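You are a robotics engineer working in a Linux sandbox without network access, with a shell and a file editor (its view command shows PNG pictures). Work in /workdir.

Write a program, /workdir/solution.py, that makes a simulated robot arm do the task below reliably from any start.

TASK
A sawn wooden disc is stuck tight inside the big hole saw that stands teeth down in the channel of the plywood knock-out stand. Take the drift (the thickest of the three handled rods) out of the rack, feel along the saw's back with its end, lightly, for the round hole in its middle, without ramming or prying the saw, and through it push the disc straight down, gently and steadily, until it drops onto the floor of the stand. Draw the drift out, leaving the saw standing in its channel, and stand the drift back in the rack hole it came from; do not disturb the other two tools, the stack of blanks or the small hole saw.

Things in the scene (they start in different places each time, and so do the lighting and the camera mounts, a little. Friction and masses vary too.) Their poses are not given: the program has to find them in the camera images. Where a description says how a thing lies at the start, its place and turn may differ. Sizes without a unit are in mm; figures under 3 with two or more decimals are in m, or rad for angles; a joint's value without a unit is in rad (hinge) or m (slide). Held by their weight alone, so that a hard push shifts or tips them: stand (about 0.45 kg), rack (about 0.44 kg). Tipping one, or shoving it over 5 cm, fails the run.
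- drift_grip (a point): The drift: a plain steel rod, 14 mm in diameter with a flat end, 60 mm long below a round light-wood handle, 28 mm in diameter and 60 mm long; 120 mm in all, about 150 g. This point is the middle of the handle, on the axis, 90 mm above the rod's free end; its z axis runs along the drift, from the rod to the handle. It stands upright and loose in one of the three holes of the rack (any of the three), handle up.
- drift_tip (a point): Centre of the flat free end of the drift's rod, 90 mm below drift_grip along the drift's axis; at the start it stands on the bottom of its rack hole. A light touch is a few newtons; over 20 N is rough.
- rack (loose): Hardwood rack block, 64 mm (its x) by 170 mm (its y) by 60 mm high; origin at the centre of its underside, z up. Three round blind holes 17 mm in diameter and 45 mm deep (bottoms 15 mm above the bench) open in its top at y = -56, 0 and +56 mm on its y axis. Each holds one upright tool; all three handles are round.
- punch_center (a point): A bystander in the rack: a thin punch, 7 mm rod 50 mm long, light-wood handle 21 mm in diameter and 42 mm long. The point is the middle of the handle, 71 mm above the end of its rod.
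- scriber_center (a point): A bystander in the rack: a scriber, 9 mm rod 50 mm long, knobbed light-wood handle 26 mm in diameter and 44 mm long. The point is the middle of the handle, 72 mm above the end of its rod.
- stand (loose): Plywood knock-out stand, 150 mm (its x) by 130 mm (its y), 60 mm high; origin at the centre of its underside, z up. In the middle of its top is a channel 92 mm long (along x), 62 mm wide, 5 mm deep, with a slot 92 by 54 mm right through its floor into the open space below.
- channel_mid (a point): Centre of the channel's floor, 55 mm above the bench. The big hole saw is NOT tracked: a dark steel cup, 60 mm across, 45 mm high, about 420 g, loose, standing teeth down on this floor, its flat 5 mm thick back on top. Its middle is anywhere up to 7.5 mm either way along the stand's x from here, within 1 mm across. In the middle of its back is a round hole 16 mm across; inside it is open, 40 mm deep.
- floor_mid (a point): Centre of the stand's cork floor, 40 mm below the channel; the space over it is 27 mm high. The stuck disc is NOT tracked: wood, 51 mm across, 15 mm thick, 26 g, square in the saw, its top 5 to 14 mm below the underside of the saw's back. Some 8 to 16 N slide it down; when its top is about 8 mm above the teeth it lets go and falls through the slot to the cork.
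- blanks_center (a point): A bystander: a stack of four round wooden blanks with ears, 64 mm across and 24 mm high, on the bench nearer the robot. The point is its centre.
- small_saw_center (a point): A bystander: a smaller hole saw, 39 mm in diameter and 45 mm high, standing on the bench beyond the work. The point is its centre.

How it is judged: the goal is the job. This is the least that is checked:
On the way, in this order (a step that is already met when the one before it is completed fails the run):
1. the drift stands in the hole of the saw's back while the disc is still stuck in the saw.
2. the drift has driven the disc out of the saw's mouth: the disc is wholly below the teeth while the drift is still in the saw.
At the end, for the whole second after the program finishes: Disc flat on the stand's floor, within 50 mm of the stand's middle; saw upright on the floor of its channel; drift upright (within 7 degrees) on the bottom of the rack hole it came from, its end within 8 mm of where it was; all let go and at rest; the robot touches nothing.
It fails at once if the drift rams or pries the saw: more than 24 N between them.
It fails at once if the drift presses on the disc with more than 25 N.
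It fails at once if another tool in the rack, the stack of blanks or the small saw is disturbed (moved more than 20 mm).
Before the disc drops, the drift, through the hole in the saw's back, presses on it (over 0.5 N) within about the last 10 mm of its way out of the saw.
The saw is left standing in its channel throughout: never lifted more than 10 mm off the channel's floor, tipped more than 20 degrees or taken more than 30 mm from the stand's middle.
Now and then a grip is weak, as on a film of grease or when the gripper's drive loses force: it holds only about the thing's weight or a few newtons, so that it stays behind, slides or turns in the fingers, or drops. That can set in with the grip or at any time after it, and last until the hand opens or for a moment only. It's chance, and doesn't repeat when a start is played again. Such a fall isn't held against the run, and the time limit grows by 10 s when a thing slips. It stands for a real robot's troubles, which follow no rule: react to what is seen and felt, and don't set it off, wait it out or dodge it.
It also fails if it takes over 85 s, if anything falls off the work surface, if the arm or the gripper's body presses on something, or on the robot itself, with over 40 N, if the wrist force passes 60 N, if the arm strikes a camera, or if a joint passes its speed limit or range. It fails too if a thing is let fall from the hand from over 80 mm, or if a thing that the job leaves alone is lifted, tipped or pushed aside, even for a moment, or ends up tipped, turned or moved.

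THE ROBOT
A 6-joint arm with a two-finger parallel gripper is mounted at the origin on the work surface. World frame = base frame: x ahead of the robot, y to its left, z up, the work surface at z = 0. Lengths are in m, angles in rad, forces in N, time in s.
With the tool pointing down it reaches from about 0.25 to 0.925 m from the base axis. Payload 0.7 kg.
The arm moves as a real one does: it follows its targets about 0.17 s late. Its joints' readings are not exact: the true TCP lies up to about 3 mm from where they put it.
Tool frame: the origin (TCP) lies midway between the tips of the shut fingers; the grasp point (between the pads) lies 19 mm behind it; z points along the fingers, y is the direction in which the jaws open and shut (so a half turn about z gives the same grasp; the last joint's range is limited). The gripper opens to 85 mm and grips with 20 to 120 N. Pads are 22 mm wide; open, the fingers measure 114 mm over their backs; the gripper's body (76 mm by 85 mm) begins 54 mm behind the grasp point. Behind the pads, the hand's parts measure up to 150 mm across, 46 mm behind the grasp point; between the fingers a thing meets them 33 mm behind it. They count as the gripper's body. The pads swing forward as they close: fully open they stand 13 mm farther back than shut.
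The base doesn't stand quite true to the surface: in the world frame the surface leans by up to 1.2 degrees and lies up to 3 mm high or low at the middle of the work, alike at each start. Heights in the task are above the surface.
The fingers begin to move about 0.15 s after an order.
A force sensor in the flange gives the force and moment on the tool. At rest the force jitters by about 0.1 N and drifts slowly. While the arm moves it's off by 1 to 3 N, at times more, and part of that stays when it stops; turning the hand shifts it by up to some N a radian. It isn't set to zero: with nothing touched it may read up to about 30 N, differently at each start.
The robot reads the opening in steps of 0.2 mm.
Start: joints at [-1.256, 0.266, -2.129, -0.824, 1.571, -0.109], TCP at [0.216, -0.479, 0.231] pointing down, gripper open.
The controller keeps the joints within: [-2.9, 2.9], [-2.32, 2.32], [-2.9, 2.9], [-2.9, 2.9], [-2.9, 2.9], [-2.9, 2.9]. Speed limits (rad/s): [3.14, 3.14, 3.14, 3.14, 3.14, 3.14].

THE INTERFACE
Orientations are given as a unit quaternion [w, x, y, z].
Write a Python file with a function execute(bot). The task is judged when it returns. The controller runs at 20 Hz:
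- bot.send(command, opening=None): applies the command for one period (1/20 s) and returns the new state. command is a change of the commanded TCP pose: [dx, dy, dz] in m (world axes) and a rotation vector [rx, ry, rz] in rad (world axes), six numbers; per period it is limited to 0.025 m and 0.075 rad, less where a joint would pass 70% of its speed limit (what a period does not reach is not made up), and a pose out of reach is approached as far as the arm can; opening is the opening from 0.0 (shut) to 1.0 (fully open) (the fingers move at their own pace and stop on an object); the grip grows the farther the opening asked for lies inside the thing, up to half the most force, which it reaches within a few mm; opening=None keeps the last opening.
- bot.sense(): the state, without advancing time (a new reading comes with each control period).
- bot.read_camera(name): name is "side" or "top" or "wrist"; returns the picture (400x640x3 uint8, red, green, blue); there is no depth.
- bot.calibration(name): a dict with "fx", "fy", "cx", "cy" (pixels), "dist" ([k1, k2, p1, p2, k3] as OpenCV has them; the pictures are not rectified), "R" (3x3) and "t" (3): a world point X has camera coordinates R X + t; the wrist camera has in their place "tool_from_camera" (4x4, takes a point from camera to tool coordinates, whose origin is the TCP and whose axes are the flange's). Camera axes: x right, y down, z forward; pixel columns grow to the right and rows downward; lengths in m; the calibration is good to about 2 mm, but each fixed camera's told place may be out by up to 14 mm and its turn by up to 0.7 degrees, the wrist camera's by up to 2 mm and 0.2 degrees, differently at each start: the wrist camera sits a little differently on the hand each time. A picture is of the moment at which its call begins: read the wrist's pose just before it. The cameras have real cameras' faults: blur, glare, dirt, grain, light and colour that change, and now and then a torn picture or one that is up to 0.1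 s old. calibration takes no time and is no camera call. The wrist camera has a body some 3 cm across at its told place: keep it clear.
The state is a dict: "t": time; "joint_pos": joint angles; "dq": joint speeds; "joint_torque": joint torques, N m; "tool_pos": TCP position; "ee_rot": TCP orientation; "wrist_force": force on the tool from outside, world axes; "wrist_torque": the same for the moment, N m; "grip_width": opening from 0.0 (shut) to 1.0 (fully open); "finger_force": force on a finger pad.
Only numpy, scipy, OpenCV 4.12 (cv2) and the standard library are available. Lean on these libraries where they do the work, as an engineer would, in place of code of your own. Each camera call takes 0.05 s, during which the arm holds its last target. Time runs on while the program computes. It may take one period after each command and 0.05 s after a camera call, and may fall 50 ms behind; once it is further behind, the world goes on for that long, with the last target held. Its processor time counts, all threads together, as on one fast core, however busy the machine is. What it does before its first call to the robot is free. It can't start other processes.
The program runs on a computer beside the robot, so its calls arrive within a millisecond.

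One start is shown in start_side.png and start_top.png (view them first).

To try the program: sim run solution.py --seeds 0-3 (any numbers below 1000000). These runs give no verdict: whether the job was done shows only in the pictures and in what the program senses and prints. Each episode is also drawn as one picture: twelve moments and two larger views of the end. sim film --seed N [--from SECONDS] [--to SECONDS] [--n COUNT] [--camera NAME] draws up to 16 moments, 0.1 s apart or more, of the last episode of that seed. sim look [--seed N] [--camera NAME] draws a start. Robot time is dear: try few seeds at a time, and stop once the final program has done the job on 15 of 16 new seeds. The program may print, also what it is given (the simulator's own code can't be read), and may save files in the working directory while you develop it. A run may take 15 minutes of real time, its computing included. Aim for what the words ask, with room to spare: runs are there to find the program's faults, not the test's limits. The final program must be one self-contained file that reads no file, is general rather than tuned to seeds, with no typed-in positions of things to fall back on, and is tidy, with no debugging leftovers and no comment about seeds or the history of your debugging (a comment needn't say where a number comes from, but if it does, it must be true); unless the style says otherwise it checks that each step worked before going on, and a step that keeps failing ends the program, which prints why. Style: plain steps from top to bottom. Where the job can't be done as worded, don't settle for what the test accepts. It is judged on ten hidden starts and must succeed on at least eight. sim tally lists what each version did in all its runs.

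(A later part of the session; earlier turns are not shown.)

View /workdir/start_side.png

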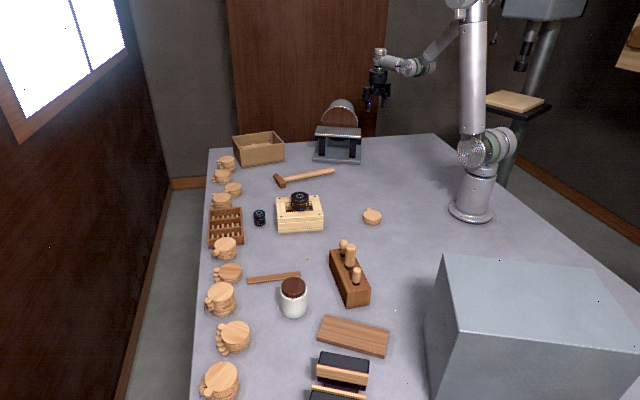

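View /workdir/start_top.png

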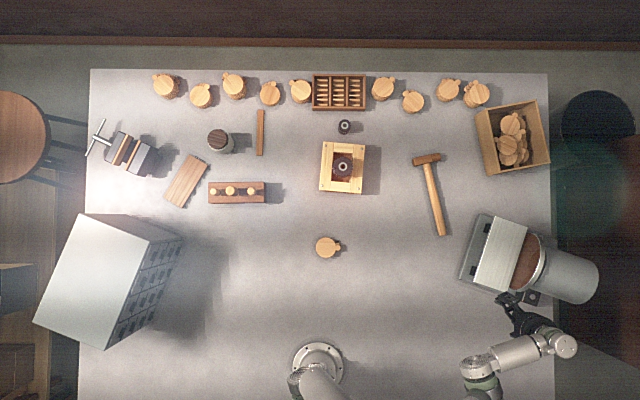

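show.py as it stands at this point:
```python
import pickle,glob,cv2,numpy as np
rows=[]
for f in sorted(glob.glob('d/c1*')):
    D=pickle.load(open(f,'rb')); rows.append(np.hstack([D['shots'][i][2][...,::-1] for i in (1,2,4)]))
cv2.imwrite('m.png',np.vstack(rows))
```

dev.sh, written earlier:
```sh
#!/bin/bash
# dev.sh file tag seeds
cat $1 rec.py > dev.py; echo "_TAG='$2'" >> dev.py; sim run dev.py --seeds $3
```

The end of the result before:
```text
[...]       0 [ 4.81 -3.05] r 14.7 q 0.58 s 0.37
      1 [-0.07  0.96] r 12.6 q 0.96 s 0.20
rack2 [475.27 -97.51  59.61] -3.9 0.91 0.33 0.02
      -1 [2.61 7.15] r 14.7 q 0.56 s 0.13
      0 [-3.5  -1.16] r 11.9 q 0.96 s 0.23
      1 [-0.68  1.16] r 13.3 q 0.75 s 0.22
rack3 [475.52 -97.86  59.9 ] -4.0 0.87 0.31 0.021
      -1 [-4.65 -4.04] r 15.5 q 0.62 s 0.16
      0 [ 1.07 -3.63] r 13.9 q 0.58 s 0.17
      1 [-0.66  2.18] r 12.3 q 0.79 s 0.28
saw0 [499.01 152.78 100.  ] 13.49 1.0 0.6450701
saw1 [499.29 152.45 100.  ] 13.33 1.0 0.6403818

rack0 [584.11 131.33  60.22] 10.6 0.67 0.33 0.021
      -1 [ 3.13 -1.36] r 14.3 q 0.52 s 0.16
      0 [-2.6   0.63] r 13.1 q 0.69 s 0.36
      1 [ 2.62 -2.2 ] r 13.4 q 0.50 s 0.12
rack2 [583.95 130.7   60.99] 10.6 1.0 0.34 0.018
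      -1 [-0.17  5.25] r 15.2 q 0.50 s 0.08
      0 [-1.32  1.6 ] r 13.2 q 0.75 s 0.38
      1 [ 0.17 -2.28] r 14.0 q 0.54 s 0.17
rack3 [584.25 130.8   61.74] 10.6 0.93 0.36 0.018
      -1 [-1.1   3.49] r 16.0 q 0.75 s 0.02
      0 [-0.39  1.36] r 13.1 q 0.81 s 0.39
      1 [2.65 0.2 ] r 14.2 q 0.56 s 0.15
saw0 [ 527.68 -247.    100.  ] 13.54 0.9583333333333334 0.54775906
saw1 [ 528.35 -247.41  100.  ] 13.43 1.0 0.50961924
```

```bash
cd /workdir; cat >> eyes.py <<'E'
PALE=[-.5,1,0]
def see_handle(view,hole):
    step=.001; near=hole+(DRIFT_TOP-RACK_TOP)*UP; g=grid(near,.034,step); f=view.sample(g)@np.float32(PALE)
    radii=np.arange(.008,.0151,.001); close=np.linalg.norm(g-near,axis=-1)<.012
    sc=np.array([(ring_mean(f,step,r-.003,r)-ring_mean(f,step,r,r+.003))*close for r in radii]); k,i,j=best(sc)
    return (*fit_circle(view,g[i,j],radii[k],PALE,(.002,.0015)),sc.max())
E
cat > c2.py <<'E'
E
sed -n '/^RES=/,$p' base.py | sed 's/^def best/def _b/' > b2.py
cat eyes.py b2.py > c2.py; cat >> c2.py <<'E'
def execute(bot):
    cal={n:bot.calibration(n) for n in ('top','side','wrist')}
    top=bot.read_camera('top'); a=Arm(bot)
    S=np.r_[saw(top[...,::-1],cal['top']),.1]; K,ang=rack(top[...,::-1],cal['top']); K=np.r_[K,.06]
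    y=ang+np.pi/2*(1 if np.arctan2(K[1],K[0])>ang else -1); R=down(y); eye=R.apply(cal['wrist']['tool_from_camera'][:3,3])
    def look(p=None,**k):
        if p is not None: a.move(p-eye,R,**k)
        a.wait(.4); st=bot.sense(); return View(bot.read_camera('wrist'),cal['wrist'],st)
    a.move(a.p+[0,0,.05])
    v=look(K+.04*heading(y)+.3*UP,v=.35,w=1.2)
    K,ang,q,s=see_rack(v,K,ang); print('rack',K,ang,q,s)
    y+=(ang-y+np.pi)%np.pi-np.pi/2; R=down(y); eye=R.apply(cal['wrist']['tool_from_camera'][:3,3])
    H=[]
    for k in (1,0,-1):
        h=K+k*PITCH*heading(y); c,r,q,s=see_handle(look(h+.25*UP),h); H.append((r,h,c)); print(k,(c-h)*1e3,r*1e3,q,s)
    r,h,c=max(H,key=lambda x:x[0])
    a.step(opening=.65); a.move(c+.03*UP); a.wait(.3); g=c-.041*UP; g-= (a.st['tool_pos']-a.p); a.move(g,v=.1); a.wait(.4)
    print('close',a.st['t'],a.st['wrist_force']); a.wait(1.0,0.); print('closed',a.st['wrist_force'],a.st['grip_width']*85,a.st['finger_force'])
    look(); a.move(g+.06*UP,v=.06); look(); print('up',a.st['wrist_force'])
    a.move(g+.12*UP); look(); look(h+.3*UP)
    a.move((a.p+S-eye+.26*UP)/2); look()
    v=look(S+.26*UP); S,r,q,s=see_saw(v,S,.04); print('saw',S,r,q,s)
    t=S+.009*heading(y)+.079*UP
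    a.move(t+.012*UP); look(); a.wait(.3); f0=a.st['wrist_force']; print('touch',a.st['t'])
    for i in range(200):
        a.step(a.p-.00015*UP)
        if a.st['wrist_force'][2]-f0[2]>3: break
    print('contact',a.st['t'],a.st['tool_pos']-t); a.wait(1.); look()
    for i in range(40):
        f=a.st['wrist_force'][2]-f0[2]
        a.step(a.p+np.clip((f-3)*.00002,-.0002,.0002)*UP-.0001*heading(y))
    a.move(t+.04*UP); a.move(g+.125*UP); a.move(g+.055*UP); look(); f0=a.st['wrist_force']
    for i in range(110):
        a.step(a.p-.0005*UP)
        if a.st['wrist_force'][2]-f0[2]>5: break
    print('placed',a.st['t'],a.p-g)
    a.wait(.8,.65); a.move(a.p+.07*UP)
E
./dev.sh c2.py c2 0-2
```

```text
seed 0: ran (35.73 s, 0.07 s of it while the program computed)
  peaks (forces smoothed over 0.04 s; joint_speed as a share of its limit): {'wrist_N': 9.53, 'joint_speed': 0.21}
  printed:
    rack [0.5835 0.1305 0.0607] 0.1881632513533449 0.9736842105263158 0.3505526
    1 [-0.0621  2.3445 75.    ] 9.574408942186219 0.7916666666666666 0.23655605
    0 [-0.3196  1.1717 75.    ] 13.448805361951436 0.9375 0.2548492
    -1 [-0.1753  1.1553 75.    ] 8.712652081296 1.0 0.33758855
    close 10.625 [ -0.1611  -6.2562 -15.9139]
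    closed [ -0.7603  -6.479  -13.7625] 26.67049180327869 58.7584662437439
    up [ -0.0958  -6.4998 -18.0449]
    saw [ 0.5305 -0.2471  0.1   ] 0.013468303537223668 1.0 0.57949495
    touch 20.875
    contact 24.425 [ 0.0005 -0.0003  0.0028]
    placed 32.975 [0.     0.     0.0425]
    d/r_c2_39854.pkl
seed 1: ran (34.23 s, 0.07 s of it while the program computed)
  peaks (forces smoothed over 0.04 s; joint_speed as a share of its limit): {'wrist_N': 12.9, 'joint_speed': 0.3}
  printed:
    rack [ 0.6473 -0.2223  0.0651] -0.1520205969382773 0.8947368421052632 0.30861908
    1 [ 0.1658  0.6209 75.    ] 8.867967342443572 0.9375 0.27706337
    0 [ 1.0324  0.4807 75.    ] 12.408635197698581 0.9166666666666666 0.18591785
    -1 [ 1.3547  1.0697 75.    ] 9.598738567341119 0.75 0.2467835
    close 9.425 [ -1.6726 -10.2123  -3.7049]
    closed [ -2.2561 -10.0805  -1.387 ] 26.67049180327869 58.750192523002625
    up [ -1.7065 -10.0504  -5.3836]
    saw [0.4575 0.0363 0.1   ] 0.013256544277711568 1.0 0.46627712
    touch 19.475
    contact 23.275 [ 0.0004 -0.0003  0.0019]
    placed 31.475 [0.     0.     0.0425]
    d/r_c2_28025.pkl
seed 2: ran (38.54 s, 0.09 s of it while the program computed)
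  peaks (forces smoothed over 0.04 s; joint_speed as a share of its limit): {'wrist_N': 12.54, 'joint_speed': 0.21}
  printed:
    rack [0.452  0.0546 0.0596] -0.1876520927104218 0.9473684210526315 0.23301804
    1 [-0.2409  0.0977 75.    ] 10.99818661967407 0.8541666666666666 0.19242144
    0 [-0.1625  0.28   75.    ] 8.981871423534635 0.875 0.23286104
    -1 [-0.2018  0.7461 75.    ] 13.255466082797083 0.7708333333333334 0.15580773
    close 10.0917 [ -3.176   -1.0619 -14.003 ]
    closed [ -4.4194  -0.8303 -11.4998] 26.67049180327869 58.71059954166412
    up [ -3.2979  -1.1248 -15.7338]
    saw [ 0.4371 -0.2488  0.1   ] 0.013161026527062995 1.0 0.31371832
    touch 19.8417
    contact 23.7917 [ 0.0004 -0.0003  0.0015]
    placed 35.7917 [ 0.  0. -0.]
    d/r_c2_64649.pkl
seed 0 drawn, picture: /workdir/pics/film_9_0.png
seed 1 drawn, picture: /workdir/pics/film_9_1.png
seed 2 drawn, picture: /workdir/pics/film_9_2.png
3 run
```

```bash
cd /workdir; cat > show.py <<'E'
import pickle,glob,cv2,numpy as np
rows=[]
for f in sorted(glob.glob('d/r_c2*')):
    D=pickle.load(open(f,'rb')); W=[s for s in D['shots'] if s[0]=='wrist']
    ims=[cv2.resize(W[i][2][110:330,190:370,::-1],None,fx=1.7,fy=1.7,interpolation=cv2.INTER_CUBIC) for i in (4,5,7,8,10,11)]
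    rows.append(np.hstack(ims))
cv2.imwrite('m.png',np.vstack(rows))
E
python3 show.py
cat > plot.py <<'E'
import pickle,sys,cv2,numpy as np
def panel(t,series,title,W=1500,H=200):
    im=np.full((H,W,3),255,'u1'); lo=min(s.min() for s in series); hi=max(s.max() for s in series)+1e-9
    X=lambda t_:(60+(t_-t[0])/(t[-1]-t[0])*(W-70))
    for k in np.arange(np.ceil(t[0]),t[-1],1 if t[-1]-t[0]<35 else 2):
        cv2.line(im,(int(X(k)),0),(int(X(k)),H),(225,)*3); cv2.putText(im,'%d'%k,(int(X(k)),H-2),0,.35,(0,0,0))
    for v in np.linspace(lo,hi,5):
        y=int(H-15-(v-lo)/(hi-lo)*(H-30)); cv2.line(im,(60,y),(W,y),(225,)*3); cv2.putText(im,'%.2f'%v,(0,y),0,.4,(0,0,0))
    for s,c in zip(series,[(0,0,255),(0,160,0),(255,0,0),(0,0,0)]):
        cv2.polylines(im,[np.c_[X(t),H-15-(s-lo)/(hi-lo)*(H-30)].astype('i4')],False,c,1,cv2.LINE_AA)
    cv2.putText(im,title,(70,12),0,.45,(0,0,0)); return im
def fig(f,t0,t1):
    L=[s for s in pickle.load(open(f,'rb'))['log'] if t0<=s['t']<=t1]; g=lambda k:np.array([s[k] for s in L]); t=g('t')
    F=g('wrist_force'); F=F-F[:4].mean(0); P=g('tool_pos')*1e3; C=g('cmd')*1e3; M=g('wrist_torque'); M=M-M[:4].mean(0)
    return np.vstack([panel(t,F.T,f+' F rgb=xyz',H=260),panel(t,M.T,'M',H=130),panel(t,[P[:,2],C[:,2]],'z, cmd'),panel(t,(P-C).T.clip(-3,3),'pos-cmd',H=150)])
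if __name__=='__main__':
    a=sys.argv[1:]; cv2.imwrite('p.png',np.vstack([fig(a[i],float(a[i+1]),float(a[i+2])) for i in range(0,len(a),3)]))
E
python3 plot.py d/r_c2_39854.pkl 20.5 28 d/r_c2_64649.pkl 19.5 27
```

View /workdir/m.png

View /workdir/p.png

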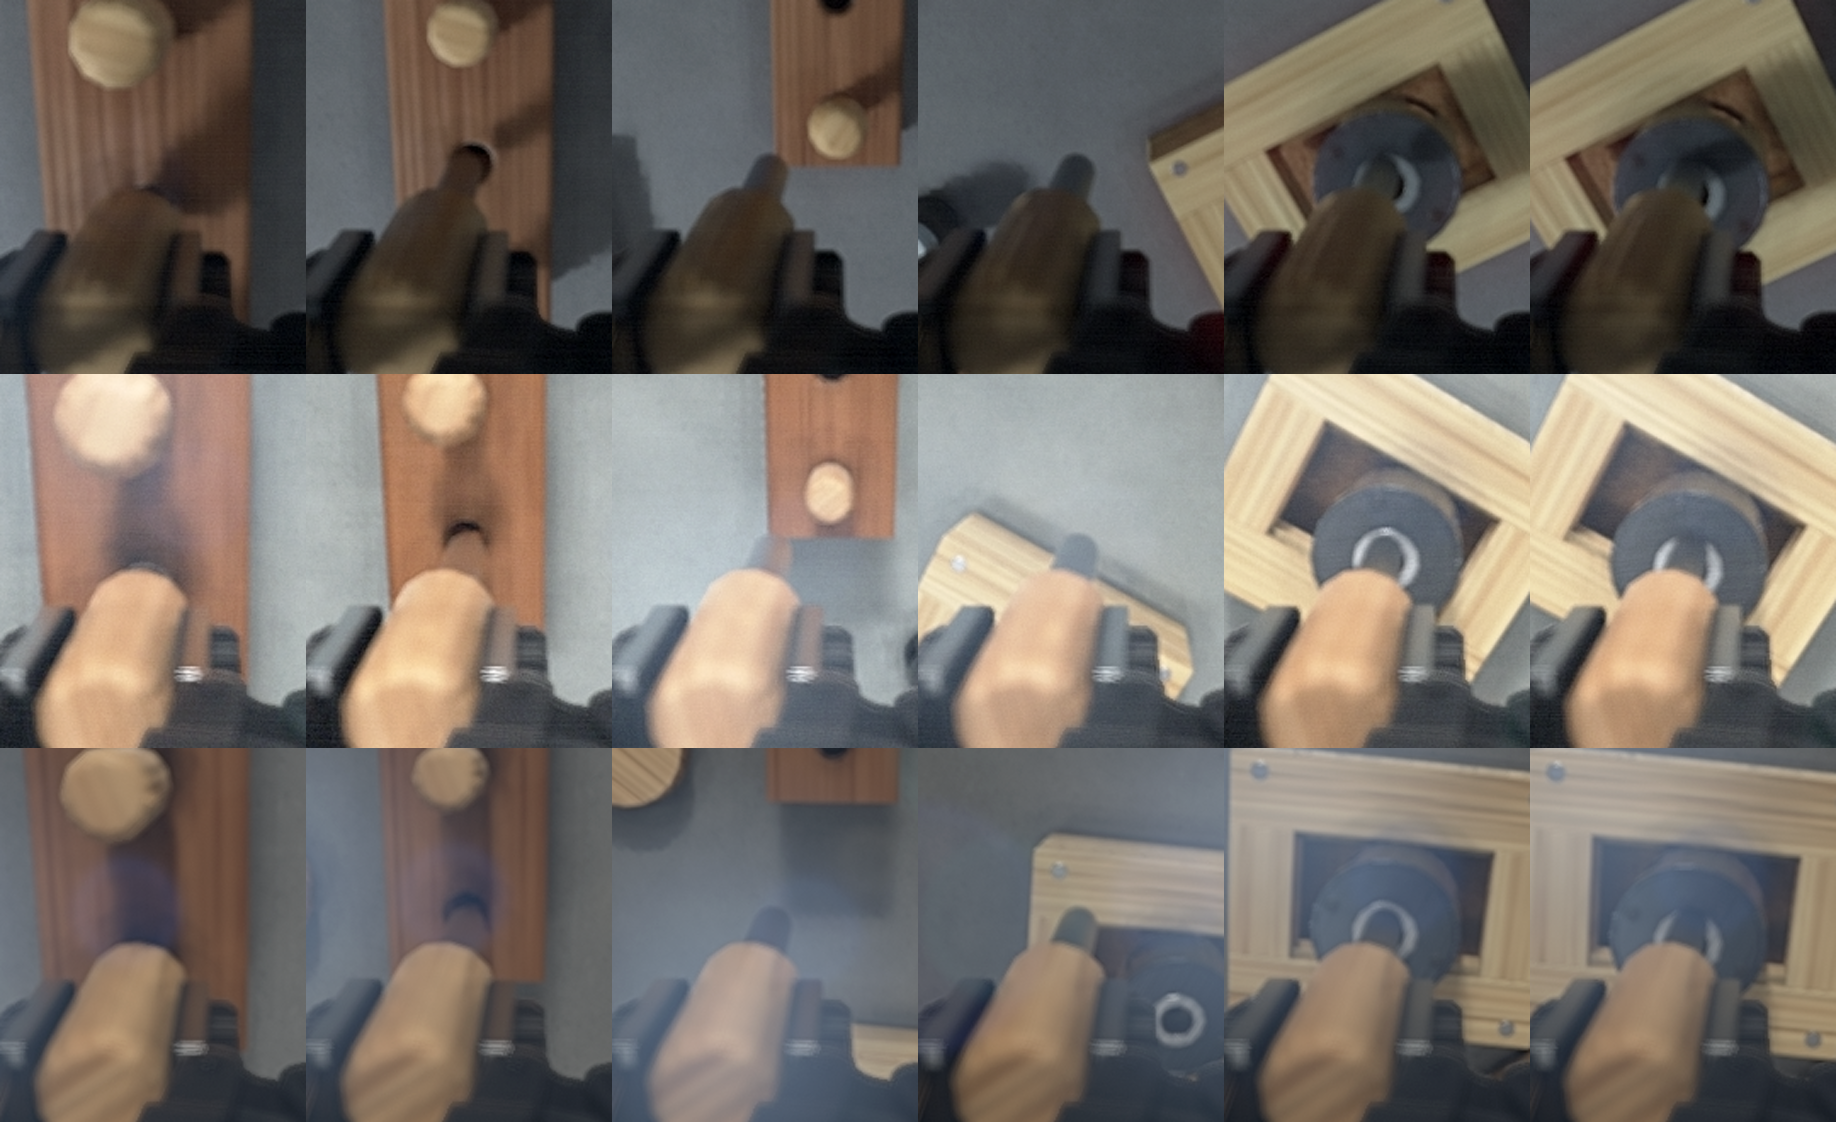

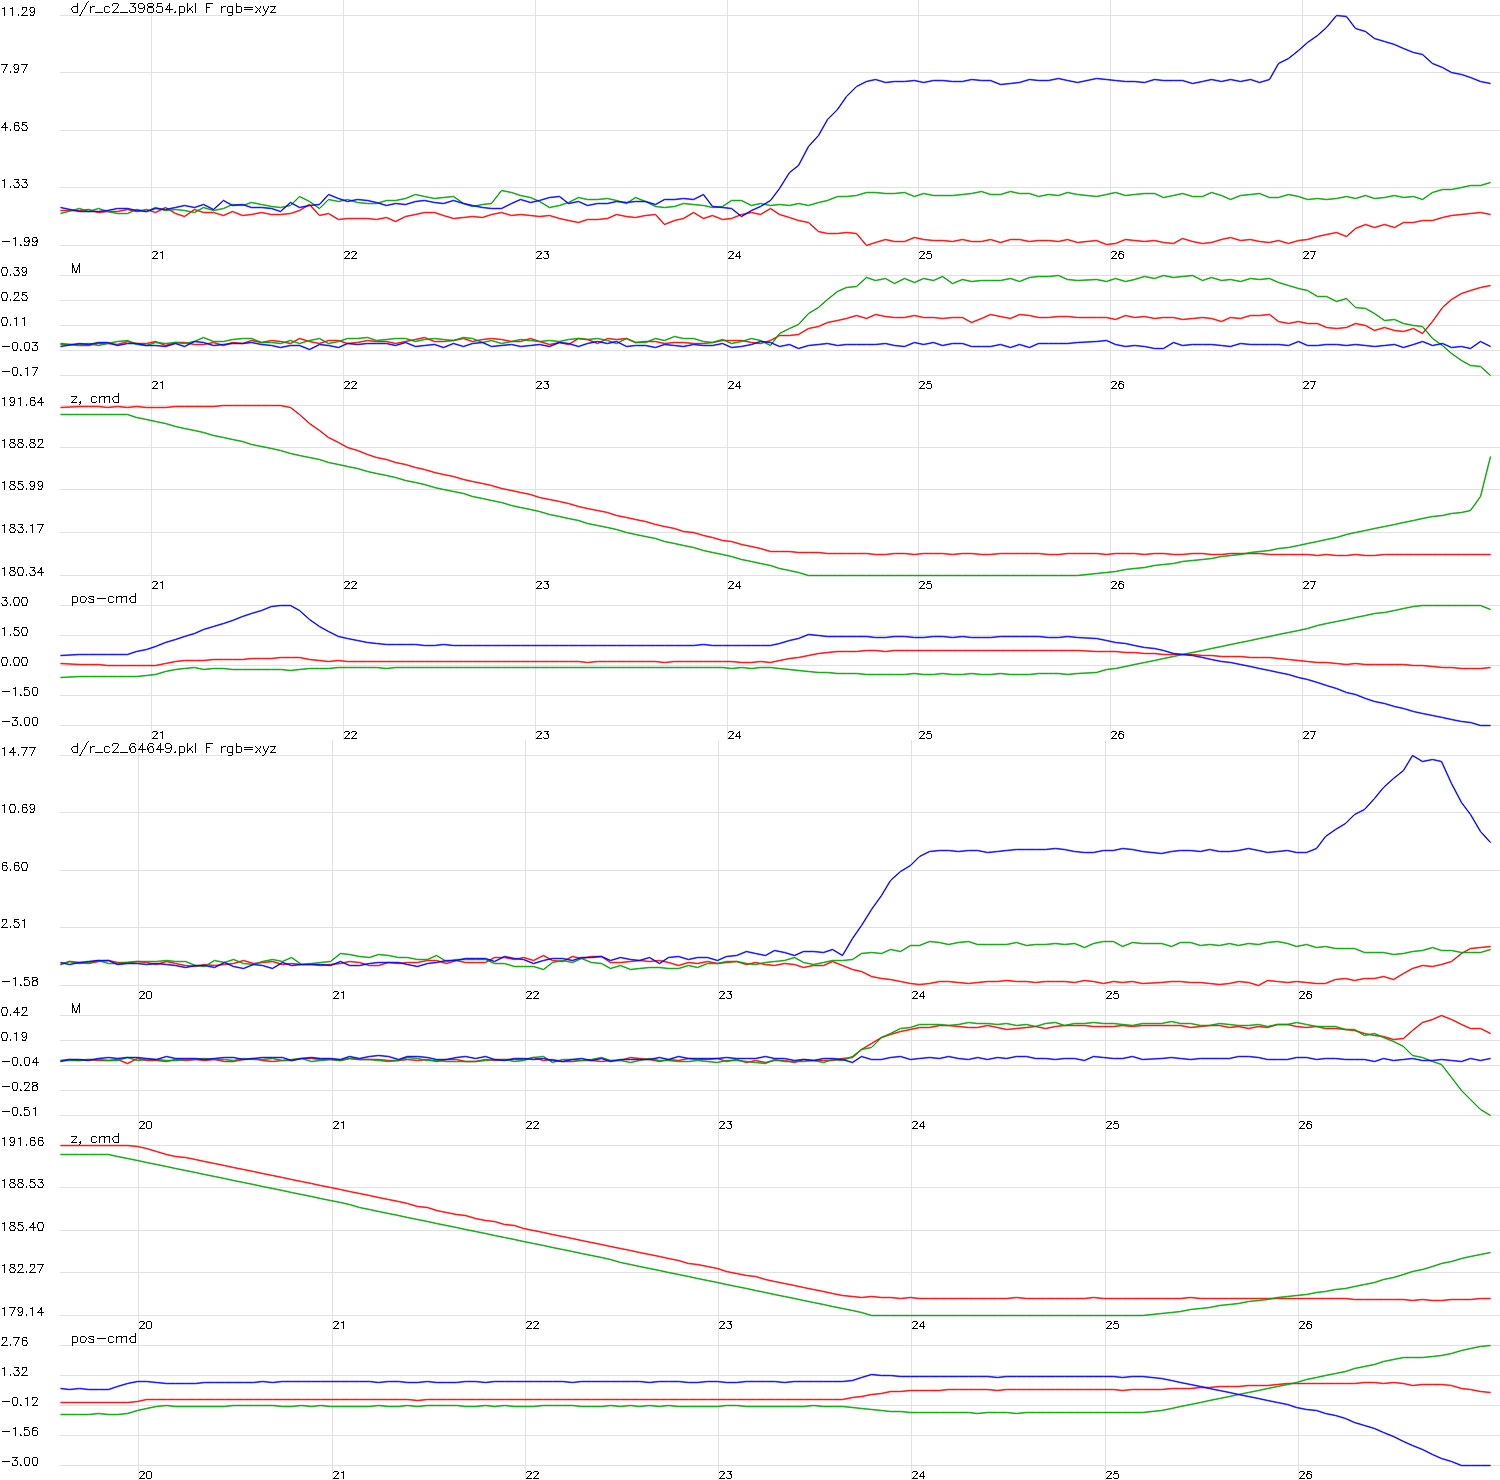

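```bash
cd /workdir; cat > j.py <<'E'
import pickle,sys,numpy as np,cv2
from plot import panel
def fig(f,t0,t1):
    L=[s for s in pickle.load(open(f,'rb'))['log'] if t0<=s['t']<=t1]; g=lambda k:np.array([s[k] for s in L]); t=g('t')
    Q=g('joint_pos'); Q=(Q-Q[0])*1e3; T=g('joint_torque'); T=T-T[0]; P=g('tool_pos')*1e3; C=g('cmd')*1e3
    return np.vstack([panel(t,Q.T[:4],'q1-4 mrad'),panel(t,T.T[:4],'tau'),panel(t,(P-P[0]).T,'pos'),panel(t,(C-P[0]).T,'cmd',H=120)])
a=sys.argv[1:]; cv2.imwrite('p.png',np.vstack([fig(a[i],float(a[i+1]),float(a[i+2])) for i in range(0,len(a),3)]))
E
python3 j.py d/r_c2_39854.pkl 20.3 28.1 d/r_c2_28025.pkl 19 27
python3 -c "
import pickle,numpy as np
np.set_printoptions(precision=2,suppress=True,linewidth=200)
L=pickle.load(open('d/r_c2_39854.pkl','rb'))['log']
for s in L:
  if 19.6<s['t']<22.3 or 25.6<s['t']<28.4: print('%.2f'%s['t'],s['cmd']*1e3,s['tool_pos']*1e3,s['joint_pos']*1e3,s['joint_torque'][:4],s['wrist_force'])
"
```

View /workdir/p.png

```text
19.62 [ 523.6  -298.89  211.73] [ 522.6  -313.78  217.43] [ -634.96   432.85 -1909.17  -770.62  1571.71 -2392.6 ] [  9.29 -15.66   4.27  -4.15] [ -0.09  -6.05 -17.99]
19.68 [ 524.2  -291.83  209.32] [ 522.96 -312.67  217.07] [ -633.12   432.81 -1912.17  -775.71  1571.64 -2387.75] [ 11.74 -17.59   2.94  -3.68] [ -0.46  -7.15 -17.53]
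19.73 [ 524.86 -284.12  206.68] [ 523.18 -308.9   215.29] [ -627.89   432.81 -1919.61  -783.41  1571.69 -2381.19] [ 11.25 -19.8    3.57  -3.72] [ -0.71  -7.33 -17.08]
19.77 [ 525.55 -276.07  203.92] [ 523.3  -302.92  212.45] [ -619.72   432.82 -1930.03  -792.    1571.69 -2372.96] [ 10.27 -22.08   4.29  -3.88] [ -0.13  -7.21 -17.53]
19.82 [ 526.24 -268.03  201.17] [ 523.72 -295.61  209.32] [ -609.39   432.83 -1941.82  -802.04  1571.72 -2363.37] [  9.36 -24.3    4.67  -3.91] [ -0.78  -7.45 -18.45]
19.88 [ 526.9  -260.31  198.53] [ 524.37 -287.58  206.19] [ -597.69   432.82 -1954.18  -813.12  1571.71 -2352.84] [  8.55 -26.15   4.81  -3.89] [ -1.36  -7.67 -18.88]
19.93 [ 527.51 -253.25  196.12] [ 525.18 -279.26  203.17] [ -585.3    432.84 -1966.45  -824.63  1571.72 -2341.64] [  7.72 -27.7    4.94  -3.85] [ -0.65  -7.08 -17.31]
19.98 [ 528.03 -247.19  194.05] [ 525.97 -270.98  200.34] [ -572.85   432.82 -1978.44  -836.15  1571.75 -2330.32] [  7.   -28.83   5.03  -3.87] [  0.04  -7.45 -17.8 ]
20.02 [ 528.43 -242.45  192.43] [ 526.73 -263.13  197.79] [ -560.87   432.83 -1989.52  -847.09  1571.75 -2319.33] [  6.31 -29.59   5.22  -3.89] [  0.13  -6.69 -18.03]
20.07 [ 528.7  -239.37  191.37] [ 527.39 -255.99  195.56] [ -549.91   432.83 -1999.47  -857.09  1571.76 -2309.19] [  5.54 -30.12   5.4   -3.86] [  0.64  -5.83 -18.74]
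20.12 [ 528.79 -238.26  190.99] [ 527.92 -249.9   193.71] [ -540.49   432.83 -2007.85  -865.6   1571.77 -2300.44] [  4.79 -30.61   5.58  -3.81] [  0.13  -6.73 -17.68]
20.18 [ 528.79 -238.26  190.99] [ 528.34 -245.16  192.33] [ -533.11   432.84 -2014.28  -872.27  1571.77 -2293.56] [  4.17 -31.3    5.75  -3.82] [  0.09  -6.57 -17.36]
20.23 [ 528.79 -238.26  190.99] [ 528.6  -241.95  191.42] [ -528.1    432.8  -2018.65  -876.83  1571.74 -2288.81] [  4.24 -32.2    5.74  -3.84] [ -0.72  -6.15 -18.22]
20.27 [ 528.79 -238.26  190.99] [ 528.78 -240.17  190.93] [ -525.28   432.82 -2021.13  -879.72  1571.75 -2285.8 ] [  5.03 -33.07   5.41  -3.78] [  0.19  -6.9  -18.27]
20.32 [ 528.79 -238.26  190.99] [ 528.87 -239.32  190.87] [ -523.91   432.51 -2022.49  -881.37  1571.71 -2284.05] [  5.79 -31.77   5.2   -3.81] [  0.19  -6.51 -18.05]
20.38 [ 528.79 -238.26  190.99] [ 528.92 -239.03  191.06] [ -523.43   432.03 -2023.17  -882.44  1571.7  -2283.01] [  6.32 -31.26   4.99  -3.79] [  0.02  -7.1  -17.88]
20.43 [ 528.79 -238.26  190.99] [ 528.95 -238.95  191.26] [ -523.29   431.62 -2023.54  -883.06  1571.73 -2282.42] [  6.62 -31.14   4.9   -3.78] [  0.11  -7.05 -18.05]
20.48 [ 528.79 -238.26  190.99] [ 528.93 -238.92  191.4 ] [ -523.27   431.31 -2023.76  -883.33  1571.72 -2282.07] [  6.67 -31.12   4.84  -3.79] [  0.26  -6.95 -17.87]
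20.52 [ 528.79 -238.26  190.99] [ 528.89 -238.89  191.45] [ -523.26   431.13 -2023.94  -883.46  1571.75 -2281.91] [  6.71 -31.17   4.87  -3.78] [  0.33  -7.03 -17.88]
20.62 [ 528.79 -238.26  190.99] [ 528.83 -238.86  191.51] [ -523.26   430.92 -2024.16  -883.61  1571.75 -2281.77] [  6.96 -31.27   4.9   -3.8 ] [  0.33  -6.78 -18.09]
20.68 [ 528.79 -238.26  190.99] [ 528.82 -238.86  191.52] [ -523.26   430.89 -2024.19  -883.63  1571.72 -2281.74] [  7.09 -31.27   4.87  -3.78] [  0.41  -6.92 -18.1 ]
20.73 [ 528.79 -238.26  190.99] [ 528.81 -238.86  191.52] [ -523.27   430.88 -2024.23  -883.67  1571.7  -2281.75] [  7.24 -31.32   4.86  -3.79] [  0.23  -6.76 -18.07]
20.77 [ 528.79 -238.26  190.99] [ 528.79 -238.84  191.51] [ -523.27   430.86 -2024.29  -883.67  1571.72 -2281.72] [  7.4  -31.28   4.84  -3.82] [  0.27  -6.94 -18.04]
20.82 [ 528.79 -238.26  190.99] [ 528.79 -238.84  191.53] [ -523.28   430.83 -2024.28  -883.64  1571.74 -2281.73] [  7.56 -31.29   4.87  -3.85] [  0.27  -7.04 -17.91]
20.88 [ 528.79 -238.26  190.99] [ 528.78 -238.84  191.5 ] [ -523.27   430.86 -2024.31  -883.66  1571.71 -2281.75] [  7.71 -31.29   4.89  -3.82] [  0.39  -7.03 -17.9 ]
20.93 [ 528.79 -238.26  190.84] [ 528.77 -238.85  191.51] [ -523.3    430.83 -2024.31  -883.64  1571.71 -2281.72] [  7.87 -31.25   4.87  -3.82] [  0.27  -6.8  -18.06]
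20.98 [ 528.79 -238.26  190.69] [ 528.78 -238.81  191.49] [ -523.24   430.86 -2024.34  -883.66  1571.74 -2281.74] [  8.06 -30.88   4.82  -3.87] [  0.38  -6.91 -18.07]
21.02 [ 528.79 -238.26  190.54] [ 528.76 -238.76  191.45] [ -523.18   430.87 -2024.42  -883.65  1571.74 -2281.71] [  7.2  -30.32   4.84  -3.99] [  0.2   -6.7  -17.94]
21.07 [ 528.79 -238.26  190.39] [ 528.87 -238.6   191.5 ] [ -522.83   430.83 -2024.57  -884.14  1571.72 -2281.74] [  6.62 -29.59   4.9   -3.8 ] [  0.48  -6.88 -17.99]
21.12 [ 528.79 -238.26  190.24] [ 528.97 -238.5   191.53] [ -522.59   430.84 -2024.68  -884.63  1571.71 -2281.74] [  6.64 -28.69   4.86  -3.78] [  0.18  -6.82 -17.86]
21.18 [ 528.79 -238.26  190.09] [ 529.01 -238.45  191.53] [ -522.5    430.86 -2024.81  -884.98  1571.77 -2281.73] [  6.69 -27.71   4.86  -3.78] [  0.01  -6.86 -17.75]
21.23 [ 528.79 -238.26  189.94] [ 529.03 -238.41  191.54] [ -522.42   430.84 -2024.97  -885.36  1571.74 -2281.69] [  6.74 -26.59   4.88  -3.82] [  0.41  -6.97 -17.86]
21.27 [ 528.79 -238.26  189.79] [ 529.04 -238.47  191.57] [ -522.5    430.83 -2025.1   -885.82  1571.75 -2281.72] [  6.61 -25.33   4.88  -3.78] [  0.22  -6.67 -17.69]
21.32 [ 528.79 -238.26  189.64] [ 529.04 -238.46  191.56] [ -522.48   430.85 -2025.27  -886.2   1571.74 -2281.73] [  6.5  -23.95   4.86  -3.82] [  0.22  -6.85 -17.94]
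21.38 [ 528.79 -238.26  189.49] [ 529.08 -238.45  191.58] [ -522.42   430.85 -2025.43  -886.67  1571.72 -2281.71] [  6.37 -22.43   4.87  -3.79] [  0.03  -6.78 -17.46]
21.43 [ 528.79 -238.26  189.34] [ 529.08 -238.47  191.59] [ -522.46   430.84 -2025.58  -887.07  1571.74 -2281.72] [  6.32 -20.8    4.86  -3.8 ] [  0.28  -6.53 -17.75]
21.48 [ 528.79 -238.26  189.19] [ 529.08 -238.47  191.6 ] [ -522.46   430.82 -2025.8   -887.54  1571.74 -2281.71] [  6.2  -19.     4.84  -3.77] [  0.05  -6.58 -17.68]
21.52 [ 528.79 -238.26  189.04] [ 529.13 -238.49  191.64] [ -522.44   430.82 -2025.89  -887.97  1571.72 -2281.73] [  6.09 -17.1    4.86  -3.82] [  0.08  -6.38 -17.84]
21.57 [ 528.79 -238.26  188.89] [ 529.11 -238.49  191.61] [ -522.45   430.85 -2026.11  -888.41  1571.72 -2281.73] [  5.98 -15.05   4.83  -3.81] [  0.22  -6.5  -17.88]
21.62 [ 528.79 -238.26  188.74] [ 529.13 -238.51  191.64] [ -522.46   430.82 -2026.25  -888.85  1571.7  -2281.72] [  5.92 -12.82   4.84  -3.82] [  0.11  -6.62 -17.92]
21.68 [ 528.79 -238.26  188.59] [ 529.14 -238.5   191.64] [ -522.46   430.83 -2026.43  -889.28  1571.75 -2281.73] [  5.81 -10.69   4.84  -3.79] [  0.09  -6.67 -18.1 ]
21.73 [ 528.79 -238.26  188.44] [ 529.17 -238.53  191.46] [ -522.47   431.24 -2026.53  -889.81  1571.72 -2281.73] [  5.7  -11.46   4.73  -3.77] [  0.18  -6.57 -17.56]
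21.77 [ 528.79 -238.26  188.29] [ 529.16 -238.5   191.02] [ -522.43   432.03 -2026.66  -890.23  1571.71 -2281.73] [  5.56 -12.     4.84  -3.81] [  0.34  -6.09 -17.83]
21.82 [ 528.79 -238.26  188.14] [ 529.07 -238.45  190.42] [ -522.45   433.01 -2026.89  -890.55  1571.72 -2281.73] [  5.45 -12.35   4.86  -3.8 ] [  0.65  -6.32 -17.76]
21.88 [ 528.79 -238.26  187.99] [ 529.03 -238.42  189.94] [ -522.43   433.84 -2027.08  -890.98  1571.72 -2281.72] [  5.37 -12.51   4.86  -3.81] [  0.01  -6.73 -17.69]
21.93 [ 528.79 -238.26  187.84] [ 528.99 -238.42  189.5 ] [ -522.47   434.61 -2027.26  -891.46  1571.75 -2281.74] [  5.21 -12.58   4.87  -3.82] [  0.14  -6.25 -17.1 ]
21.98 [ 528.79 -238.26  187.69] [ 529.   -238.41  189.14] [ -522.44   435.3  -2027.38  -891.93  1571.75 -2281.74] [  5.16 -12.55   4.82  -3.83] [ -0.19  -6.36 -17.35]
22.02 [ 528.79 -238.26  187.54] [ 528.97 -238.4   188.85] [ -522.46   435.81 -2027.55  -892.37  1571.74 -2281.72] [  5.05 -12.51   4.82  -3.81] [ -0.11  -6.26 -17.5 ]
22.07 [ 528.79 -238.26  187.39] [ 528.97 -238.4   188.6 ] [ -522.46   436.29 -2027.68  -892.8   1571.74 -2281.72] [  4.93 -12.51   4.81  -3.81] [ -0.15  -6.41 -17.4 ]
22.12 [ 528.79 -238.26  187.24] [ 528.96 -238.4   188.37] [ -522.46   436.7  -2027.84  -893.24  1571.72 -2281.75] [  4.81 -12.5    4.81  -3.79] [ -0.13  -6.47 -17.47]
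22.18 [ 528.79 -238.26  187.09] [ 528.97 -238.4   188.15] [ -522.45   437.13 -2027.97  -893.69  1571.72 -2281.69] [  4.76 -12.49   4.79  -3.83] [ -0.16  -6.44 -17.55]
22.23 [ 528.79 -238.26  186.94] [ 528.95 -238.41  187.99] [ -522.48   437.41 -2028.15  -894.13  1571.7  -2281.72] [  4.64 -12.46   4.78  -3.82] [ -0.06  -6.27 -17.73]
22.27 [ 528.79 -238.26  186.79] [ 528.96 -238.41  187.83] [ -522.45   437.74 -2028.29  -894.59  1571.7  -2281.74] [  4.52 -12.47   4.78  -3.8 ] [ -0.31  -6.3  -17.64]
25.62 [ 528.79 -238.26  180.34] [ 529.49 -238.71  181.76] [ -522.46   450.21 -2034.66  -915.82  1571.71 -2281.74] [-0.56 -8.96  2.8  -3.  ] [ -1.42  -6.07 -10.53]
25.68 [ 528.79 -238.26  180.34] [ 529.5  -238.7   181.73] [ -522.43   450.27 -2034.65  -915.85  1571.7  -2281.76] [-0.6  -8.97  2.81 -2.98] [ -1.42  -5.92 -10.55]
25.73 [ 528.79 -238.26  180.34] [ 529.5  -238.71  181.71] [ -522.44   450.3  -2034.65  -915.85  1571.7  -2281.68] [-0.59 -8.96  2.79 -3.02] [ -1.47  -6.   -10.4 ]
25.77 [ 528.79 -238.26  180.34] [ 529.51 -238.73  181.76] [ -522.47   450.25 -2034.62  -915.85  1571.72 -2281.73] [-0.58 -8.97  2.79 -3.01] [ -1.34  -5.82 -10.52]
25.82 [ 528.79 -238.26  180.34] [ 529.5  -238.7   181.74] [ -522.44   450.25 -2034.65  -915.81  1571.72 -2281.73] [-0.58 -8.94  2.81 -2.97] [ -1.55  -5.96 -10.66]
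25.93 [ 528.81 -238.36  180.43] [ 529.51 -238.71  181.75] [ -522.44   450.25 -2034.64  -915.86  1571.7  -2281.72] [-0.58 -8.99  2.81 -2.99] [ -1.38  -6.03 -10.39]
25.98 [ 528.83 -238.46  180.52] [ 529.51 -238.7   181.73] [ -522.44   450.27 -2034.64  -915.84  1571.72 -2281.72] [-0.72 -9.05  2.89 -2.95] [ -1.63  -5.95 -10.47]
26.02 [ 528.85 -238.56  180.61] [ 529.5  -238.72  181.74] [ -522.47   450.26 -2034.64  -915.85  1571.72 -2281.73] [-0.93 -9.22  3.11 -2.86] [ -1.59  -5.83 -10.53]
26.07 [ 528.87 -238.66  180.69] [ 529.5  -238.73  181.76] [ -522.47   450.22 -2034.64  -915.86  1571.68 -2281.71] [-1.13 -9.46  3.39 -2.78] [ -1.32  -5.99 -10.59]
26.12 [ 528.89 -238.75  180.78] [ 529.5  -238.73  181.74] [ -522.48   450.26 -2034.63  -915.82  1571.7  -2281.73] [-1.35 -9.61  3.64 -2.62] [ -1.39  -5.95 -10.61]
26.18 [ 528.9  -238.85  180.87] [ 529.49 -238.72  181.73] [ -522.45   450.27 -2034.65  -915.84  1571.66 -2281.73] [-1.59 -9.8   3.93 -2.5 ] [ -1.44  -5.88 -10.64]
26.23 [ 528.92 -238.95  180.95] [ 529.5  -238.71  181.75] [ -522.45   450.23 -2034.64  -915.81  1571.7  -2281.71] [ -1.8  -10.     4.18  -2.39] [ -1.4   -5.86 -10.45]
26.27 [ 528.94 -239.05  181.04] [ 529.49 -238.72  181.75] [ -522.46   450.23 -2034.66  -915.83  1571.69 -2281.73] [ -2.03 -10.15   4.5   -2.26] [ -1.53  -6.11 -10.55]
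26.32 [ 528.96 -239.15  181.13] [ 529.49 -238.7   181.73] [ -522.44   450.26 -2034.67  -915.84  1571.68 -2281.72] [ -2.24 -10.39   4.8   -2.11] [ -1.57  -5.97 -10.53]
26.38 [ 528.98 -239.25  181.21] [ 529.5  -238.7   181.73] [ -522.44   450.26 -2034.67  -915.85  1571.72 -2281.71] [ -2.47 -10.58   5.09  -1.98] [ -1.29  -5.91 -10.5 ]
26.43 [ 529.   -239.34  181.3 ] [ 529.51 -238.71  181.76] [ -522.44   450.23 -2034.64  -915.84  1571.69 -2281.74] [ -2.68 -10.79   5.38  -1.85] [ -1.46  -6.04 -10.71]
26.48 [ 529.02 -239.44  181.39] [ 529.5  -238.71  181.74] [ -522.44   450.25 -2034.65  -915.85  1571.71 -2281.74] [ -2.92 -10.94   5.71  -1.72] [ -1.55  -6.07 -10.56]
26.52 [ 529.03 -239.54  181.47] [ 529.49 -238.73  181.74] [ -522.49   450.26 -2034.64  -915.82  1571.71 -2281.7 ] [ -3.14 -11.16   6.    -1.56] [ -1.49  -5.83 -10.46]
26.57 [ 529.05 -239.64  181.56] [ 529.5  -238.71  181.73] [ -522.45   450.28 -2034.65  -915.84  1571.68 -2281.71] [ -3.36 -11.34   6.26  -1.45] [ -1.36  -5.99 -10.57]
26.62 [ 529.07 -239.74  181.65] [ 529.49 -238.73  181.75] [ -522.49   450.24 -2034.64  -915.83  1571.72 -2281.75] [ -3.54 -11.54   6.61  -1.3 ] [ -1.24  -6.23 -10.48]
26.68 [ 529.09 -239.84  181.74] [ 529.5  -238.71  181.74] [ -522.46   450.25 -2034.65  -915.85  1571.72 -2281.72] [ -3.79 -11.78   6.91  -1.16] [ -1.39  -5.98 -10.59]
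26.73 [ 529.11 -239.93  181.82] [ 529.49 -238.71  181.74] [ -522.46   450.24 -2034.66  -915.83  1571.71 -2281.74] [ -3.99 -11.94   7.23  -1.  ] [ -1.35  -5.92 -10.46]
26.77 [ 529.13 -240.03  181.91] [ 529.51 -238.71  181.75] [ -522.43   450.25 -2034.63  -915.86  1571.7  -2281.74] [ -4.22 -12.13   7.5   -0.87] [ -1.48  -5.86 -10.66]
26.82 [ 529.15 -240.13  182.  ] [ 529.5  -238.72  181.74] [ -522.46   450.26 -2034.62  -915.8   1571.72 -2281.72] [ -4.45 -12.33   7.8   -0.81] [ -1.5   -6.11 -10.46]
26.88 [ 529.17 -240.23  182.09] [ 529.47 -238.7   181.72] [ -522.47   450.24 -2034.59  -915.54  1571.72 -2281.72] [ -4.67 -12.52   8.07  -0.74] [-1.43 -6.1  -9.55]
26.93 [ 529.18 -240.33  182.19] [ 529.45 -238.7   181.71] [ -522.48   450.23 -2034.6   -915.48  1571.71 -2281.71] [ -4.85 -12.72   8.4   -0.67] [-1.56 -5.94 -9.25]
26.98 [ 529.2  -240.42  182.31] [ 529.44 -238.68  181.7 ] [ -522.45   450.23 -2034.56  -915.33  1571.7  -2281.73] [ -5.09 -12.97   8.67  -0.54] [-1.42 -6.08 -8.79]
27.02 [ 529.22 -240.52  182.43] [ 529.41 -238.69  181.7 ] [ -522.49   450.19 -2034.58  -915.22  1571.7  -2281.71] [ -5.35 -13.23   9.04  -0.49] [-1.34 -6.26 -8.34]
27.07 [ 529.24 -240.62  182.56] [ 529.39 -238.64  181.67] [ -522.44   450.2  -2034.59  -915.08  1571.71 -2282.07] [ -5.53 -13.51   9.38  -0.37] [-1.16 -6.15 -7.93]
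27.12 [ 529.26 -240.72  182.7 ] [ 529.39 -238.66  181.69] [ -522.47   450.17 -2034.53  -914.95  1571.72 -2282.23] [ -5.75 -13.89   9.7   -0.25] [-1.08 -6.24 -7.45]
27.18 [ 529.28 -240.82  182.85] [ 529.35 -238.62  181.65] [ -522.46   450.16 -2034.56  -914.78  1571.73 -2282.33] [ -6.02 -14.32  10.03  -0.15] [-0.94 -6.18 -6.75]
27.23 [ 529.3  -240.92  183.01] [ 529.34 -238.64  181.64] [ -522.48   450.19 -2034.44  -914.51  1571.7  -2282.43] [ -6.24 -14.78   9.91  -0.16] [-1.16 -6.05 -6.83]
27.27 [ 529.32 -241.01  183.17] [ 529.38 -238.66  181.69] [ -522.48   450.16 -2034.04  -913.83  1571.72 -2282.62] [ -6.44 -15.24   9.83  -0.25] [-0.68 -6.18 -7.51]
27.32 [ 529.33 -241.11  183.32] [ 529.37 -238.65  181.65] [ -522.47   450.21 -2033.78  -913.21  1571.7  -2282.74] [ -6.63 -15.78   9.94  -0.26] [-0.46 -6.   -7.69]
27.38 [ 529.35 -241.21  183.46] [ 529.37 -238.64  181.66] [ -522.47   450.19 -2033.54  -912.63  1571.72 -2282.85] [ -6.88 -16.26  10.01  -0.29] [-0.65 -6.19 -8.08]
27.43 [ 529.37 -241.31  183.6 ] [ 529.4  -238.67  181.68] [ -522.47   450.2  -2033.21  -912.05  1571.7  -2282.96] [ -7.06 -16.74  10.06  -0.3 ] [-0.45 -6.09 -8.27]
27.48 [ 529.39 -241.41  183.73] [ 529.41 -238.66  181.67] [ -522.46   450.23 -2032.92  -911.47  1571.74 -2283.12] [ -7.32 -17.16  10.14  -0.32] [-0.68 -6.   -8.44]
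27.52 [ 529.41 -241.51  183.86] [ 529.42 -238.66  181.7 ] [ -522.46   450.19 -2032.69  -910.94  1571.73 -2283.24] [ -7.51 -17.56  10.2   -0.37] [-0.34 -6.12 -8.69]
27.57 [ 529.43 -241.6   183.99] [ 529.41 -238.66  181.69] [ -522.47   450.19 -2032.46  -910.36  1571.73 -2283.38] [ -7.69 -18.02  10.25  -0.36] [-0.36 -6.07 -8.88]
27.62 [ 529.45 -241.7   184.11] [ 529.42 -238.66  181.69] [ -522.46   450.21 -2032.19  -909.84  1571.72 -2283.5 ] [ -7.99 -18.36  10.3   -0.39] [-0.27 -6.23 -9.03]
27.68 [ 529.47 -241.8   184.22] [ 529.41 -238.72  181.69] [ -522.62   450.22 -2031.93  -909.32  1571.93 -2283.67] [ -6.91 -18.7   10.37  -0.41] [-0.27 -5.83 -9.56]
27.73 [ 529.48 -241.9   184.33] [ 529.38 -238.82  181.69] [ -522.92   450.23 -2031.72  -908.84  1572.25 -2283.76] [ -6.88 -19.06  10.44  -0.43] [-0.09 -5.67 -9.81]
27.77 [ 529.5  -242.    184.43] [ 529.37 -238.9   181.73] [ -523.13   450.19 -2031.46  -908.32  1572.46 -2283.88] [ -7.1  -19.31  10.48  -0.51] [  0.06  -5.63 -10.04]
27.82 [ 529.52 -242.09  184.53] [ 529.34 -238.93  181.68] [ -523.23   450.25 -2031.25  -907.82  1572.56 -2284.03] [ -7.19 -19.62  10.56  -0.48] [  0.09  -5.55 -10.17]
27.88 [ 529.54 -242.19  184.62] [ 529.38 -238.95  181.73] [ -523.3    450.23 -2030.97  -907.39  1572.72 -2284.18] [ -7.32 -19.88  10.62  -0.52] [  0.18  -5.44 -10.34]
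27.93 [ 529.52 -242.08  185.59] [ 529.35 -238.99  181.72] [ -523.39   450.23 -2030.77  -906.9   1572.75 -2284.27] [ -7.33 -20.42  10.75  -0.52] [  0.2   -5.41 -10.57]
27.98 [ 529.46 -241.78  188.2 ] [ 529.35 -239.    181.74] [ -523.45   450.2  -2030.48  -906.21  1572.85 -2284.39] [ -7.28 -23.48  10.78  -0.46] [  0.13  -5.24 -10.69]
28.02 [ 529.38 -241.34  192.05] [ 529.3  -239.    181.71] [ -523.49   450.17 -2029.75  -904.32  1572.89 -2284.39] [ -6.93 -30.27  10.72  -0.27] [  1.01  -5.39 -10.7 ]
28.07 [ 529.28 -240.81  196.72] [ 528.7  -238.74  181.87] [ -523.54   448.92 -2028.8   -898.77  1572.67 -2284.36] [ -6.85 -35.63  12.69  -0.93] [  0.49  -6.79 -15.7 ]
28.12 [ 529.17 -240.23  201.81] [ 527.45 -237.99  182.69] [ -523.51   445.27 -2027.55  -888.07  1572.69 -2284.39] [ -7.07 -39.16  15.34  -1.98] [ -0.27  -5.54 -18.69]
28.18 [ 529.06 -239.65  206.9 ] [ 527.15 -237.8   185.95] [ -523.5    438.6  -2024.32  -877.1   1572.7  -2284.38] [ -7.02 -38.34  15.29  -1.82] [ -0.2   -6.03 -19.61]
28.23 [ 528.95 -239.11  211.57] [ 527.65 -238.09  191.26] [ -523.49   429.5  -2019.15  -865.51  1572.7  -2284.39] [ -6.79 -35.71  14.44  -1.61] [ -0.67  -6.17 -18.38]
28.27 [ 528.87 -238.67  215.42] [ 528.22 -238.44  197.38] [ -523.51   419.16 -2013.36  -852.91  1572.69 -2284.36] [ -6.28 -32.96  13.94  -1.55] [ -1.12  -6.5  -18.36]
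28.32 [ 528.81 -238.37  218.03] [ 528.61 -238.65  203.46] [ -523.5    408.73 -2007.75  -840.02  1572.68 -2284.37] [ -5.8  -30.56  13.74  -1.59] [ -0.08  -6.04 -17.35]
28.38 [ 528.79 -238.26  218.99] [ 528.82 -238.76  208.87] [ -523.49   399.35 -2002.76  -828.14  1572.71 -2284.36] [ -5.31 -28.52  13.6   -1.63] [  0.62  -6.02 -17.4 ]
```

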